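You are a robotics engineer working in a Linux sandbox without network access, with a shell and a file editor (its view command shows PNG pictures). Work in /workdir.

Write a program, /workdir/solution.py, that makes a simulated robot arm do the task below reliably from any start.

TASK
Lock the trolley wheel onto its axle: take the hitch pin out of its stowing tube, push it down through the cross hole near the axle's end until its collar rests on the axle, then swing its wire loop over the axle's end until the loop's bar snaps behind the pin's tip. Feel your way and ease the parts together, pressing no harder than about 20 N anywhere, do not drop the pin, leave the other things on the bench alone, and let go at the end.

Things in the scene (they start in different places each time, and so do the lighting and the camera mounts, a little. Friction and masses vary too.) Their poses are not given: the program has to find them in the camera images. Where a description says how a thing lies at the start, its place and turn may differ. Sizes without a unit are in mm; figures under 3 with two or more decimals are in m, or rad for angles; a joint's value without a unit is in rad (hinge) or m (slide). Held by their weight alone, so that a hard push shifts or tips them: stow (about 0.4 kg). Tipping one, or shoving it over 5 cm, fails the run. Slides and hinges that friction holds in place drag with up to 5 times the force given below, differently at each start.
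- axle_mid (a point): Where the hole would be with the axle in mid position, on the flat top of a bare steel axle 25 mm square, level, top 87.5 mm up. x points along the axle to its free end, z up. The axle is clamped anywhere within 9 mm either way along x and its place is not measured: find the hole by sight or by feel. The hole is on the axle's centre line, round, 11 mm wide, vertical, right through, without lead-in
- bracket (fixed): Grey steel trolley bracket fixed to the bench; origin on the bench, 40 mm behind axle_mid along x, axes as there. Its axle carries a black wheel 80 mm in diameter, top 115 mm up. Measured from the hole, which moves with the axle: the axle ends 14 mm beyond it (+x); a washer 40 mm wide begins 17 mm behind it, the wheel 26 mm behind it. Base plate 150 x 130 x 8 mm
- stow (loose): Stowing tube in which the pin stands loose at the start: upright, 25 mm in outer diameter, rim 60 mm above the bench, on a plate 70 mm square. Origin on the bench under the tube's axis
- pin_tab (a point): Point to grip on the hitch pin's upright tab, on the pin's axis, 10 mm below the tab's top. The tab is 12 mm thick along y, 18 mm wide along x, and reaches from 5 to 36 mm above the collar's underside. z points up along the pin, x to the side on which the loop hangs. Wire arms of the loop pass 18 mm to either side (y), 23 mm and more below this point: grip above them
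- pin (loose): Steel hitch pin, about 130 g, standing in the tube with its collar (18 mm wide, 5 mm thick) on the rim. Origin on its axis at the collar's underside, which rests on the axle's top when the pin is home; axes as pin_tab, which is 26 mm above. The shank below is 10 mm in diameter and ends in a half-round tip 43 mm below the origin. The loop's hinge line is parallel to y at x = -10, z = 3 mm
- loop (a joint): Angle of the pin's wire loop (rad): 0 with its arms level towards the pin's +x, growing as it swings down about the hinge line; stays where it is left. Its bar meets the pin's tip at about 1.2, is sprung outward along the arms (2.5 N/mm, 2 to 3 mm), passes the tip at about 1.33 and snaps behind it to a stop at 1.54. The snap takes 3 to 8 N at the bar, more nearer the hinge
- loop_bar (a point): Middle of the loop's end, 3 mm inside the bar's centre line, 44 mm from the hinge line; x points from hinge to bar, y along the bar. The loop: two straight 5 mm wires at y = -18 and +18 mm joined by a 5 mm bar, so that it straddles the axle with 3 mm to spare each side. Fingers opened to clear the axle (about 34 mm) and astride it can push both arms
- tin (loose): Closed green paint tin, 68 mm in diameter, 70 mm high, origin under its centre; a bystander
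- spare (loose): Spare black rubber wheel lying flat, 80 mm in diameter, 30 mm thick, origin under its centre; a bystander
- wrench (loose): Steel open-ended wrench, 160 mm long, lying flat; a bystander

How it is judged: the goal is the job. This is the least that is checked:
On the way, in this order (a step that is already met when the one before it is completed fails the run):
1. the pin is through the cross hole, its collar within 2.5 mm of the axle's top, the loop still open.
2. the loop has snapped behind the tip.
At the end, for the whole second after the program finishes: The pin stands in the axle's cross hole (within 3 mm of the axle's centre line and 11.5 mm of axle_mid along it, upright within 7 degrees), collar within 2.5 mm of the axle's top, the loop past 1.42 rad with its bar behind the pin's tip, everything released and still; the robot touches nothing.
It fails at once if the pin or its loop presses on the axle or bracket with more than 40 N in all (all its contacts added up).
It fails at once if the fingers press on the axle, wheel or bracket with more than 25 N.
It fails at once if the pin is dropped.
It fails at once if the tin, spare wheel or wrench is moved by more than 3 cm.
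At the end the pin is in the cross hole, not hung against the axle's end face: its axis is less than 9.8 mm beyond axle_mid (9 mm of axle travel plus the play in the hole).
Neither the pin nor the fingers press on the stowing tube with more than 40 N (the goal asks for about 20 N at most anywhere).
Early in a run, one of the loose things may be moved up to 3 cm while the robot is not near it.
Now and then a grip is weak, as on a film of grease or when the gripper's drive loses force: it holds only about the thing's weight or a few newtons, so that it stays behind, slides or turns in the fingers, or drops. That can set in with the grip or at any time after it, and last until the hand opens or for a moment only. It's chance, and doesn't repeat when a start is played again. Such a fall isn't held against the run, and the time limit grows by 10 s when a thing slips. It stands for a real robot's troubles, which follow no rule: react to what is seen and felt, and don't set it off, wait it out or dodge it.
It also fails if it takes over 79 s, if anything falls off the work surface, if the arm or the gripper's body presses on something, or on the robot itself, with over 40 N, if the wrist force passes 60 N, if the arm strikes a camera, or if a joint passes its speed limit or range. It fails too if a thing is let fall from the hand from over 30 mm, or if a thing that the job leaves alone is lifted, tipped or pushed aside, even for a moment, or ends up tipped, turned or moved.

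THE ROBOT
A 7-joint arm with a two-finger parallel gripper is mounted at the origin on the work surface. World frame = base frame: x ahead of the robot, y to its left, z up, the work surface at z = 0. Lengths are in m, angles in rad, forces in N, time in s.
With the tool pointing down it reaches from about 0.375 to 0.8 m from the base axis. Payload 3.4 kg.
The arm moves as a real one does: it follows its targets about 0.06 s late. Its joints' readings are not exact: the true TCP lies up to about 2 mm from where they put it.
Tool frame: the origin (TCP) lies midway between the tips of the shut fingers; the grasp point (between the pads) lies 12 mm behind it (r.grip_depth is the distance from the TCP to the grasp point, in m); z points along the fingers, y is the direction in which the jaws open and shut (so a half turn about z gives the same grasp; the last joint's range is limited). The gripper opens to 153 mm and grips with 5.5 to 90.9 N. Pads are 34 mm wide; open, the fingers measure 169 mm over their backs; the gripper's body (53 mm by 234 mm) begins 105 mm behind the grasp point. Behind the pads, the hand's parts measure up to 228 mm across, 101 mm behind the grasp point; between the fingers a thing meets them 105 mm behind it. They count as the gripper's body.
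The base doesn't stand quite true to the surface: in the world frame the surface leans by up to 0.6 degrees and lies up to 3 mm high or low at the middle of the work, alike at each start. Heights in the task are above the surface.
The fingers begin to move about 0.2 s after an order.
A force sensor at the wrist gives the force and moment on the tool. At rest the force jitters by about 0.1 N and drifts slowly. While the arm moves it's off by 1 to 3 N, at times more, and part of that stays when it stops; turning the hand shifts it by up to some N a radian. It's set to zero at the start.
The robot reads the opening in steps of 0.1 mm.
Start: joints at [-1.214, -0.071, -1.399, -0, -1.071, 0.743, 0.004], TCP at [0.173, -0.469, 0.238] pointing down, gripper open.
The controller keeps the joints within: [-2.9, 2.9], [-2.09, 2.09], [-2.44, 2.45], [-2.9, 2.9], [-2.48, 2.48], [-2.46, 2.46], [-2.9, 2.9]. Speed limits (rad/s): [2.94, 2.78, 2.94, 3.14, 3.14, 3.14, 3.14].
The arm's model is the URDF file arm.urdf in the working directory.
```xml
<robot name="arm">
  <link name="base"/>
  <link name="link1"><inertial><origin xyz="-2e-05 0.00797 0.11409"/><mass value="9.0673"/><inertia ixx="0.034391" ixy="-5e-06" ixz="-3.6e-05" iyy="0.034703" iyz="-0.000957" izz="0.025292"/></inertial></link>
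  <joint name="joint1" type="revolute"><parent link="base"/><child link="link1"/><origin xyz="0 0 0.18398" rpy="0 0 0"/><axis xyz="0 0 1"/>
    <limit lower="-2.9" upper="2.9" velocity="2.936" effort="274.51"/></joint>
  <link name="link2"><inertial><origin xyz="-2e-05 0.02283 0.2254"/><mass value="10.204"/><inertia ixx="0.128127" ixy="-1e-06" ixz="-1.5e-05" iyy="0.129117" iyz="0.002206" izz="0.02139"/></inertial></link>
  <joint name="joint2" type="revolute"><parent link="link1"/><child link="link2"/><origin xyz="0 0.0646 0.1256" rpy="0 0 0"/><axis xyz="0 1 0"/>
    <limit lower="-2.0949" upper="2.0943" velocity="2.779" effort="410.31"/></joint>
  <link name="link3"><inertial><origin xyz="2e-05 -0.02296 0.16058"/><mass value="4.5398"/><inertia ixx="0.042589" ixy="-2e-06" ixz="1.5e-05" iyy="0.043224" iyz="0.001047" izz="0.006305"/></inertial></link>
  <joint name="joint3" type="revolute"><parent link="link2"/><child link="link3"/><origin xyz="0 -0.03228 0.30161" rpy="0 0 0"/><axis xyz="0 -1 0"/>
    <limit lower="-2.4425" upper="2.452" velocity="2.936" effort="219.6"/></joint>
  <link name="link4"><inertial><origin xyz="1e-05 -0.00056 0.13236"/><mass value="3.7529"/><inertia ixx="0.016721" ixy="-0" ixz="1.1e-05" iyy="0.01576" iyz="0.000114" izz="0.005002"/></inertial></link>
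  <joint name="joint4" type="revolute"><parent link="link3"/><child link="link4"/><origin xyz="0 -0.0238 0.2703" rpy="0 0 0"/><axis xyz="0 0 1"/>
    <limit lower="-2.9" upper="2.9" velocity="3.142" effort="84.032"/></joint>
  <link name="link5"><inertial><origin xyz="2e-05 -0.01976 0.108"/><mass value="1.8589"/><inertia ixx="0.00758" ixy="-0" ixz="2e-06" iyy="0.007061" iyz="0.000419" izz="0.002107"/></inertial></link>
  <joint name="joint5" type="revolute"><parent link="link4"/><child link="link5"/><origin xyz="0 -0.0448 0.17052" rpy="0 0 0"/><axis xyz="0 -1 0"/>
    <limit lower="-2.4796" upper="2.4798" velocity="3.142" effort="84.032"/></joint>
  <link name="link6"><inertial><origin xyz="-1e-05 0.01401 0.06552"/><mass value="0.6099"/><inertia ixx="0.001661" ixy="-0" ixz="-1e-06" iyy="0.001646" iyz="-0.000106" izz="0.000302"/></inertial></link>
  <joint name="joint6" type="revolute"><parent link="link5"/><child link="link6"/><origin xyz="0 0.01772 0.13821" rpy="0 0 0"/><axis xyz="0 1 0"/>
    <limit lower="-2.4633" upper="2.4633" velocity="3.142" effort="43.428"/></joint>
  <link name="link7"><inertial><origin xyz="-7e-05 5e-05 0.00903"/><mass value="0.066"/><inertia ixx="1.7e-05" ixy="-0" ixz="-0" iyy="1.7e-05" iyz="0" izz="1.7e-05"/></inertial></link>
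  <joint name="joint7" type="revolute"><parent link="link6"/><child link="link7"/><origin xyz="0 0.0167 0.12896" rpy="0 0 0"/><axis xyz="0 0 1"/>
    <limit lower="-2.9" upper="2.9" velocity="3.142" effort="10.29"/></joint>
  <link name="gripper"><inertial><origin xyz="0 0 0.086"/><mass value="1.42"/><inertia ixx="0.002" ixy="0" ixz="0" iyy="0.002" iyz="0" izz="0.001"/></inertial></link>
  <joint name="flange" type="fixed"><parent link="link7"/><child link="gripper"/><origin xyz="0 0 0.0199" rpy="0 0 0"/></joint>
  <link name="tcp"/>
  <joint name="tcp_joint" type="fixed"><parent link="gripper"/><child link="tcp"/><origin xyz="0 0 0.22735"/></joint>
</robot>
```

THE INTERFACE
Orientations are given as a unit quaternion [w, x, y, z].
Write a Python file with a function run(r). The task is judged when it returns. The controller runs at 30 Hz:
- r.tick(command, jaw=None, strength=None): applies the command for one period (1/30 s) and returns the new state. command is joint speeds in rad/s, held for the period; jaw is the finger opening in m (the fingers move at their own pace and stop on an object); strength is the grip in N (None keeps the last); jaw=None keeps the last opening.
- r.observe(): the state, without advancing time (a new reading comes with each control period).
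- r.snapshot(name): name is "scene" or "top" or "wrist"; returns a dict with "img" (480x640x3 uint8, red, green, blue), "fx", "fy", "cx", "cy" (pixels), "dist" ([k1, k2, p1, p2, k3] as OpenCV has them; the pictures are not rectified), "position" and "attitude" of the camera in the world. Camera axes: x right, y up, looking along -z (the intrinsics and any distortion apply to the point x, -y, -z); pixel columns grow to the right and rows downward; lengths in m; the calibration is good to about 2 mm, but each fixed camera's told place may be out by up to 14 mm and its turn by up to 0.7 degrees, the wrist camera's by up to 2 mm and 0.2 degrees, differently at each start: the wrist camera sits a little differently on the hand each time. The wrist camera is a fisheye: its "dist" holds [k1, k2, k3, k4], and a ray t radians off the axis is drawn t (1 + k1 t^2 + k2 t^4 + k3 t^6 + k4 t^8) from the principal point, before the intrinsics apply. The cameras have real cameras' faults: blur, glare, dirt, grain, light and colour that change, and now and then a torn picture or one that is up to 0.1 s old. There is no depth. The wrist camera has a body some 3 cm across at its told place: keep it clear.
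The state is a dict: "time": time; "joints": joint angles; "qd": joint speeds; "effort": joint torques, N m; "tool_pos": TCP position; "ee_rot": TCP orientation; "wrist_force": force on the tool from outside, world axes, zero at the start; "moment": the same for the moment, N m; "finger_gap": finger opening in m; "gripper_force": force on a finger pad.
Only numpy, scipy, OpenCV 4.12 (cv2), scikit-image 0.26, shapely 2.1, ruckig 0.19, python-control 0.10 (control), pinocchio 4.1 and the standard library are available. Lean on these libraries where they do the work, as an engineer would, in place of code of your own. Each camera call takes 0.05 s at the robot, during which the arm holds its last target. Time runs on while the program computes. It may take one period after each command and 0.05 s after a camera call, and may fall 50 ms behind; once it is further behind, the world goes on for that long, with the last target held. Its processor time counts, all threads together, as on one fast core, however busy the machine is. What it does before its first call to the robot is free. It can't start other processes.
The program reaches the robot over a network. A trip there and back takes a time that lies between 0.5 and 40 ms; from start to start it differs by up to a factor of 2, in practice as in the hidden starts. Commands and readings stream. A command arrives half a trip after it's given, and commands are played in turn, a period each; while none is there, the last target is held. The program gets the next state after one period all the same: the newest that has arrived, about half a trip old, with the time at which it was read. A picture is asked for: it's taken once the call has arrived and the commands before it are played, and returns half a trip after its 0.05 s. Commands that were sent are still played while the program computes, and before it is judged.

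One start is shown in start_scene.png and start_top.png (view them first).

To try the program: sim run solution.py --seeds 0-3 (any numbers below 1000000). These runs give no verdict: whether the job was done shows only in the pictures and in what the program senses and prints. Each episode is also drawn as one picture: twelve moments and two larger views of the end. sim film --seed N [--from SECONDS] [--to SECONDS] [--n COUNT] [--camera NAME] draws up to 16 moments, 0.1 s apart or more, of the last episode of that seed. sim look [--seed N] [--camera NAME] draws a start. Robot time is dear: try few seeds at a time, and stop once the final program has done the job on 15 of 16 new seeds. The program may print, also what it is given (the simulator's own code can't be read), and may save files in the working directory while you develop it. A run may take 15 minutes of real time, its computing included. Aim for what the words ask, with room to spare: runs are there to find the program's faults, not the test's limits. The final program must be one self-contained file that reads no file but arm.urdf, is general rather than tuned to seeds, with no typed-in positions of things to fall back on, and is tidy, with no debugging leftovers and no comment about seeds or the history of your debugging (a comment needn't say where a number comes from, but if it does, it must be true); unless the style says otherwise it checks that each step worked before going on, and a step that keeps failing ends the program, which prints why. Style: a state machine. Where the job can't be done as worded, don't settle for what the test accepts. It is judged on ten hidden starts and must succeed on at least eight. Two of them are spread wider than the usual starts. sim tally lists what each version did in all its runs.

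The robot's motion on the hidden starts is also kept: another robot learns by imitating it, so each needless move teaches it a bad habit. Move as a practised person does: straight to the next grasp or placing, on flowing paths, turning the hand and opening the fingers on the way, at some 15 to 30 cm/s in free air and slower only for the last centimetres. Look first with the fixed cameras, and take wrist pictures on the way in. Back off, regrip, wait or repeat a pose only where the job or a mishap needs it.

View /workdir/start_scene.png

View /workdir/start_top.png

```bash
cd /workdir; ls -la; sim --help; cat arm.urdf | head -5; nproc; python -V
```

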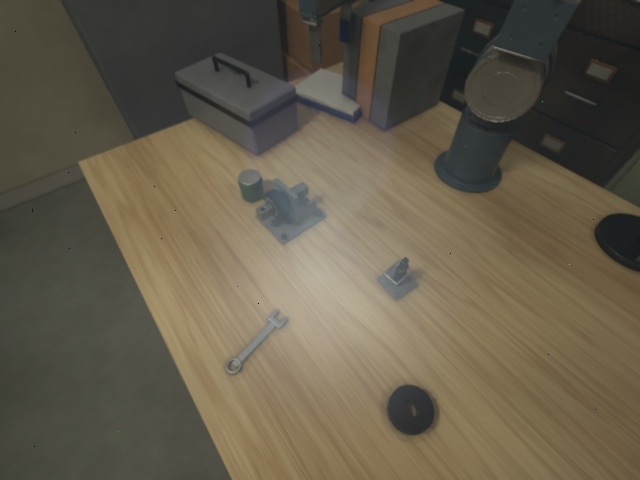

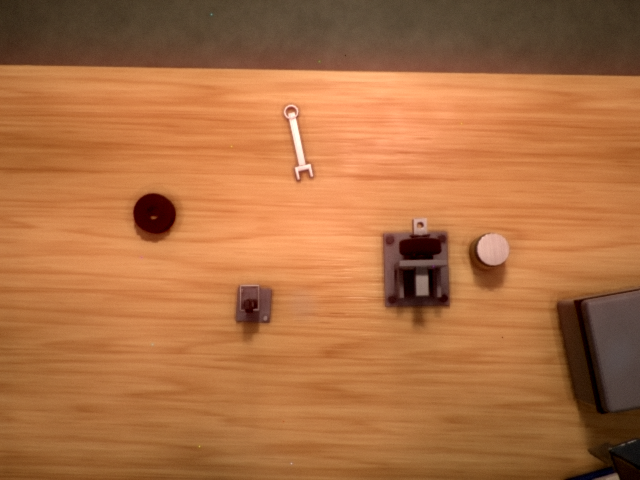

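```text
total 660
drwxr-xr-x  3 agent agent   4096 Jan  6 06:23 .
drwxr-xr-x 23 root  root    4096 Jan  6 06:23 ..
-rw-r--r--  1 agent agent   3488 Jan  1  1970 arm.urdf
drwxr-xr-x  2 agent agent   4096 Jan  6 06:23 pics
-rw-r--r--  1 agent agent 277913 Jan  1  1970 start_scene.png
-rw-r--r--  1 agent agent 378063 Jan  1  1970 start_top.png
usage: sim [-h] {run,look,film,tally} ...

positional arguments:
  {run,look,film,tally}

options:
  -h, --help            show this help message and exit
<robot name="arm">
  <link name="base"/>
  <link name="link1"><inertial><origin xyz="-2e-05 0.00797 0.11409"/><mass value="9.0673"/><inertia ixx="0.034391" ixy="-5e-06" ixz="-3.6e-05" iyy="0.034703" iyz="-0.000957" izz="0.025292"/></inertial></link>
  <joint name="joint1" type="revolute"><parent link="base"/><child link="link1"/><origin xyz="0 0 0.18398" rpy="0 0 0"/><axis xyz="0 0 1"/>
    <limit lower="-2.9" upper="2.9" velocity="2.936" effort="274.51"/></joint>
4
Python 3.13.15
```

```bash
cd /workdir; for c in run look film tally; do sim $c --help; done; ls pics; for s in 0 1 2 3 4 5; do sim look --seed $s --camera top; done; sim look --seed 0 --camera wrist; ls pics
```

```text
usage: sim run [-h] [--seeds SEEDS] [--film] program

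positional arguments:
  program

options:
  -h, --help     show this help message and exit
  --seeds SEEDS
  --film
usage: sim look [-h] [--seed SEED] [--camera CAMERA]

options:
  -h, --help       show this help message and exit
  --seed SEED
  --camera CAMERA
usage: sim film [-h] [--seed SEED] [--from START] [--to STOP] [--n N]
                [--camera CAMERA]

options:
  -h, --help       show this help message and exit
  --seed SEED
  --from START
  --to STOP
  --n N
  --camera CAMERA
usage: sim tally [-h] [program]

positional arguments:
  program

options:
  -h, --help  show this help message and exit
picture: /workdir/pics/look_1.png
picture: /workdir/pics/look_2.png
picture: /workdir/pics/look_3.png
picture: /workdir/pics/look_4.png
picture: /workdir/pics/look_5.png
picture: /workdir/pics/look_6.png
picture: /workdir/pics/look_7.png
look_1.png
look_2.png
look_3.png
look_4.png
look_5.png
look_6.png
look_7.png
```

```bash
cd /workdir; python -c "
import cv2,numpy as np
im=[cv2.imread(f'pics/look_{i}.png') for i in range(1,8)]
print([i.shape for i in im])
cv2.imwrite('m.png',np.vstack([np.hstack(im[:3]),np.hstack(im[3:6])]))"
```

View /workdir/m.png

View /workdir/pics/look_7.png

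```text
[(480, 640, 3), (480, 640, 3), (480, 640, 3), (480, 640, 3), (480, 640, 3), (480, 640, 3), (480, 640, 3)]
```

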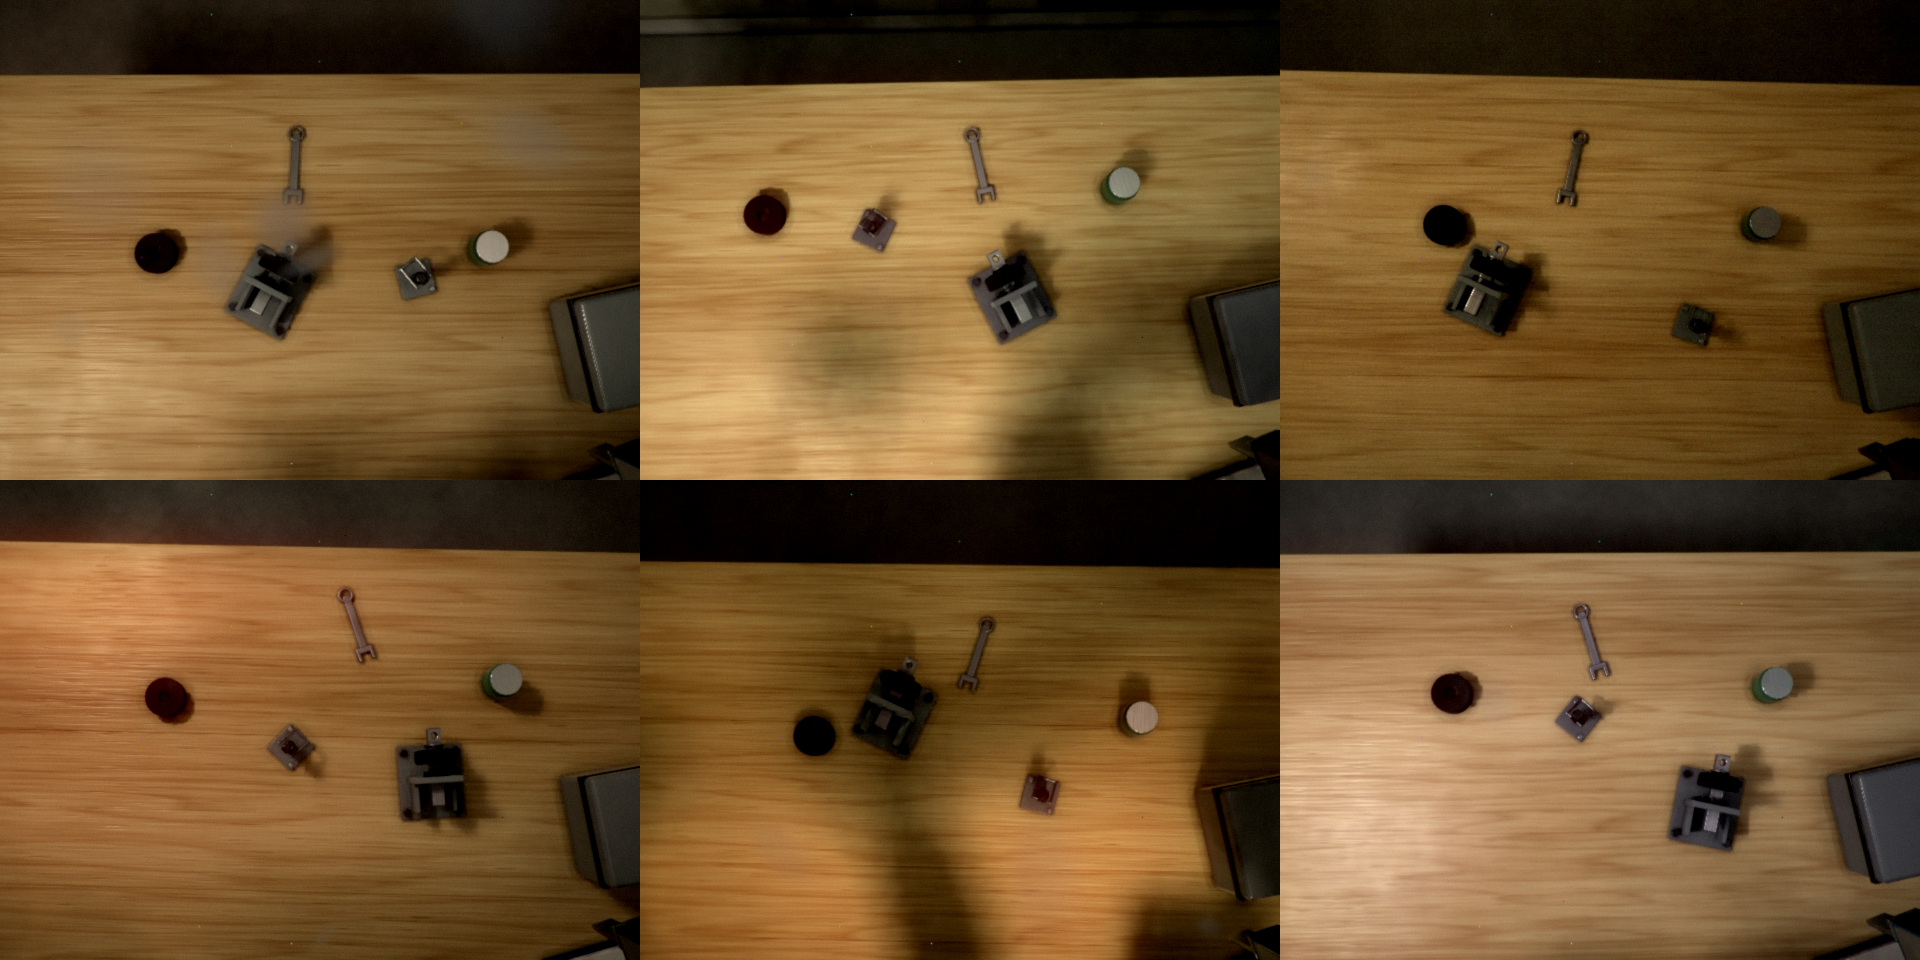

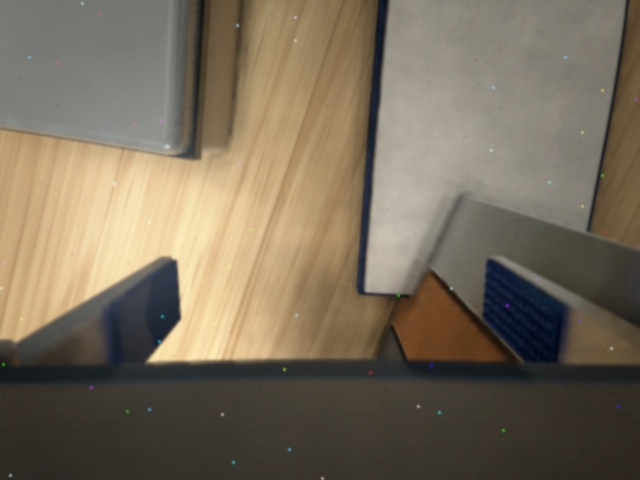

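```bash
cd /workdir; mkdir -p data; cat > p0.py <<'E'
import pickle,time,numpy as np
def run(r):
    np.set_printoptions(precision=4,suppress=True)
    s=r.observe(); print(s, r.grip_depth, [a for a in dir(r) if a[0]!='_'])
    d={}
    for n in ['top','scene','wrist']:
        d[n]=r.snapshot(n); print(n,{k:v for k,v in d[n].items() if k!='img'}, r.observe()['time'])
    d['s']=s
    for i in range(4): print(r.tick(np.zeros(7))['time'])
    pickle.dump(d,open(f'data/s_{int(time.time()*1000)}.pkl','wb'))
E
time sim run p0.py --seeds 0-1; ls data
```

```text
seed 0: ran (1.58 s)
  peaks (forces smoothed over 0.04 s; joint_speed as a share of its limit): {'wrist_N': 0.03, 'joint_speed': 0.0}
  printed:
    {'time': 0.0, 'joints': array([-1.2143, -0.0705, -1.3986,  0.0001, -1.0712,  0.7427,  0.0037]), 'qd': array([-0.0033, -0.0013, -0.0021, -0.0003,  0.0014,  0.0057,  0.0004]), 'effort': array([  0.0828, -36.9104,  43.265 ,  -1.3665,   3.279 ,   0.007 ,
             0.0531]), 'tool_pos': array([ 0.1727, -0.4691,  0.2383]), 'ee_rot': array([-0.0002,  0.5721,  0.8202,  0.0002]), 'wrist_force': array([0., 0., 0.]), 'moment': array([-0.0037, -0.0024, -0.0056]), 'gripper_force': 0.0, 'finger_gap': 0.152927} 0.0115 ['MotionError', 'grip_depth', 'observe', 'snapshot', 'tick']
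    top {'fx': 608.5333333333333, 'fy': 608.5333333333333, 'cx': 325.76666666666665, 'cy': 255.5, 'dist': array([-0.0007,  0.    ,  0.    ,  0.    ,  0.    ]), 'position': array([ 0.4908, -0.0135,  1.2243]), 'attitude': array([-0.702 , -0.0262,  0.0255,  0.7112])} 0.05
    scene {'fx': 330.26666666666665, 'fy': 330.26666666666665, 'cx': 319.5, 'cy': 239.5, 'dist': array([-0.0033,  0.0014,  0.    ,  0.    ,  0.    ]), 'position': array([0.8407, 0.3481, 0.7088]), 'attitude': array([0.3073, 0.1081, 0.2843, 0.9017])} 0.1
    wrist {'fx': 423.4, 'fy': 424.4666666666667, 'cx': 319.5, 'cy': 239.5, 'dist': array([ 0.37  ,  1.0895, -2.0858,  0.9109]), 'position': array([ 0.2004, -0.5326,  0.445 ]), 'attitude': array([-0.1746,  0.0194, -0.1066,  0.9787])} 0.15
    0.1833
    0.2167
    0.25
    0.2833
seed 1: ran (1.58 s)
  peaks (forces smoothed over 0.04 s; joint_speed as a share of its limit): {'wrist_N': 0.03, 'joint_speed': 0.0}
  printed:
    {'time': 0.0, 'joints': array([-1.2143, -0.0705, -1.3986,  0.0001, -1.0712,  0.7428,  0.0037]), 'qd': array([-0.0028, -0.    ,  0.0042,  0.0026,  0.0018,  0.0032,  0.0013]), 'effort': array([  0.0906, -36.8528,  43.2926,  -1.298 ,   3.3303,   0.0291,
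             0.0522]), 'tool_pos': array([ 0.1727, -0.4691,  0.2383]), 'ee_rot': array([-0.0002,  0.572 ,  0.8202,  0.0002]), 'wrist_force': array([0., 0., 0.]), 'moment': array([ 0.0056, -0.0127,  0.0038]), 'gripper_force': 0.0, 'finger_gap': 0.152927} 0.0115 ['MotionError', 'grip_depth', 'observe', 'snapshot', 'tick']
    top {'fx': 608.5333333333333, 'fy': 608.5333333333333, 'cx': 325.76666666666665, 'cy': 255.5, 'dist': array([-0.0007,  0.    ,  0.    ,  0.    ,  0.    ]), 'position': array([0.4635, 0.    , 1.2392]), 'attitude': array([-0.6993, -0.033 ,  0.0261,  0.7136])} 0.05
    scene {'fx': 330.26666666666665, 'fy': 330.26666666666665, 'cx': 319.5, 'cy': 239.5, 'dist': array([-0.0033,  0.0014,  0.    ,  0.    ,  0.    ]), 'position': array([0.8466, 0.3292, 0.6626]), 'attitude': array([0.3297, 0.1114, 0.2824, 0.8939])} 0.1
    wrist {'fx': 423.4, 'fy': 424.4666666666667, 'cx': 319.5, 'cy': 239.5, 'dist': array([ 0.37  ,  1.0895, -2.0858,  0.9109]), 'position': array([ 0.2004, -0.5326,  0.445 ]), 'attitude': array([-0.1746,  0.0194, -0.1066,  0.9787])} 0.15
    0.1833
    0.2167
    0.25
    0.2833
seed 0 drawn, picture: /workdir/pics/film_2_0.png
seed 1 drawn, picture: /workdir/pics/film_2_1.png
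2 run
s_1799216709083.pkl
s_1799216710077.pkl

real	0m9.982s
user	0m0.077s
sys	0m0.004s
```

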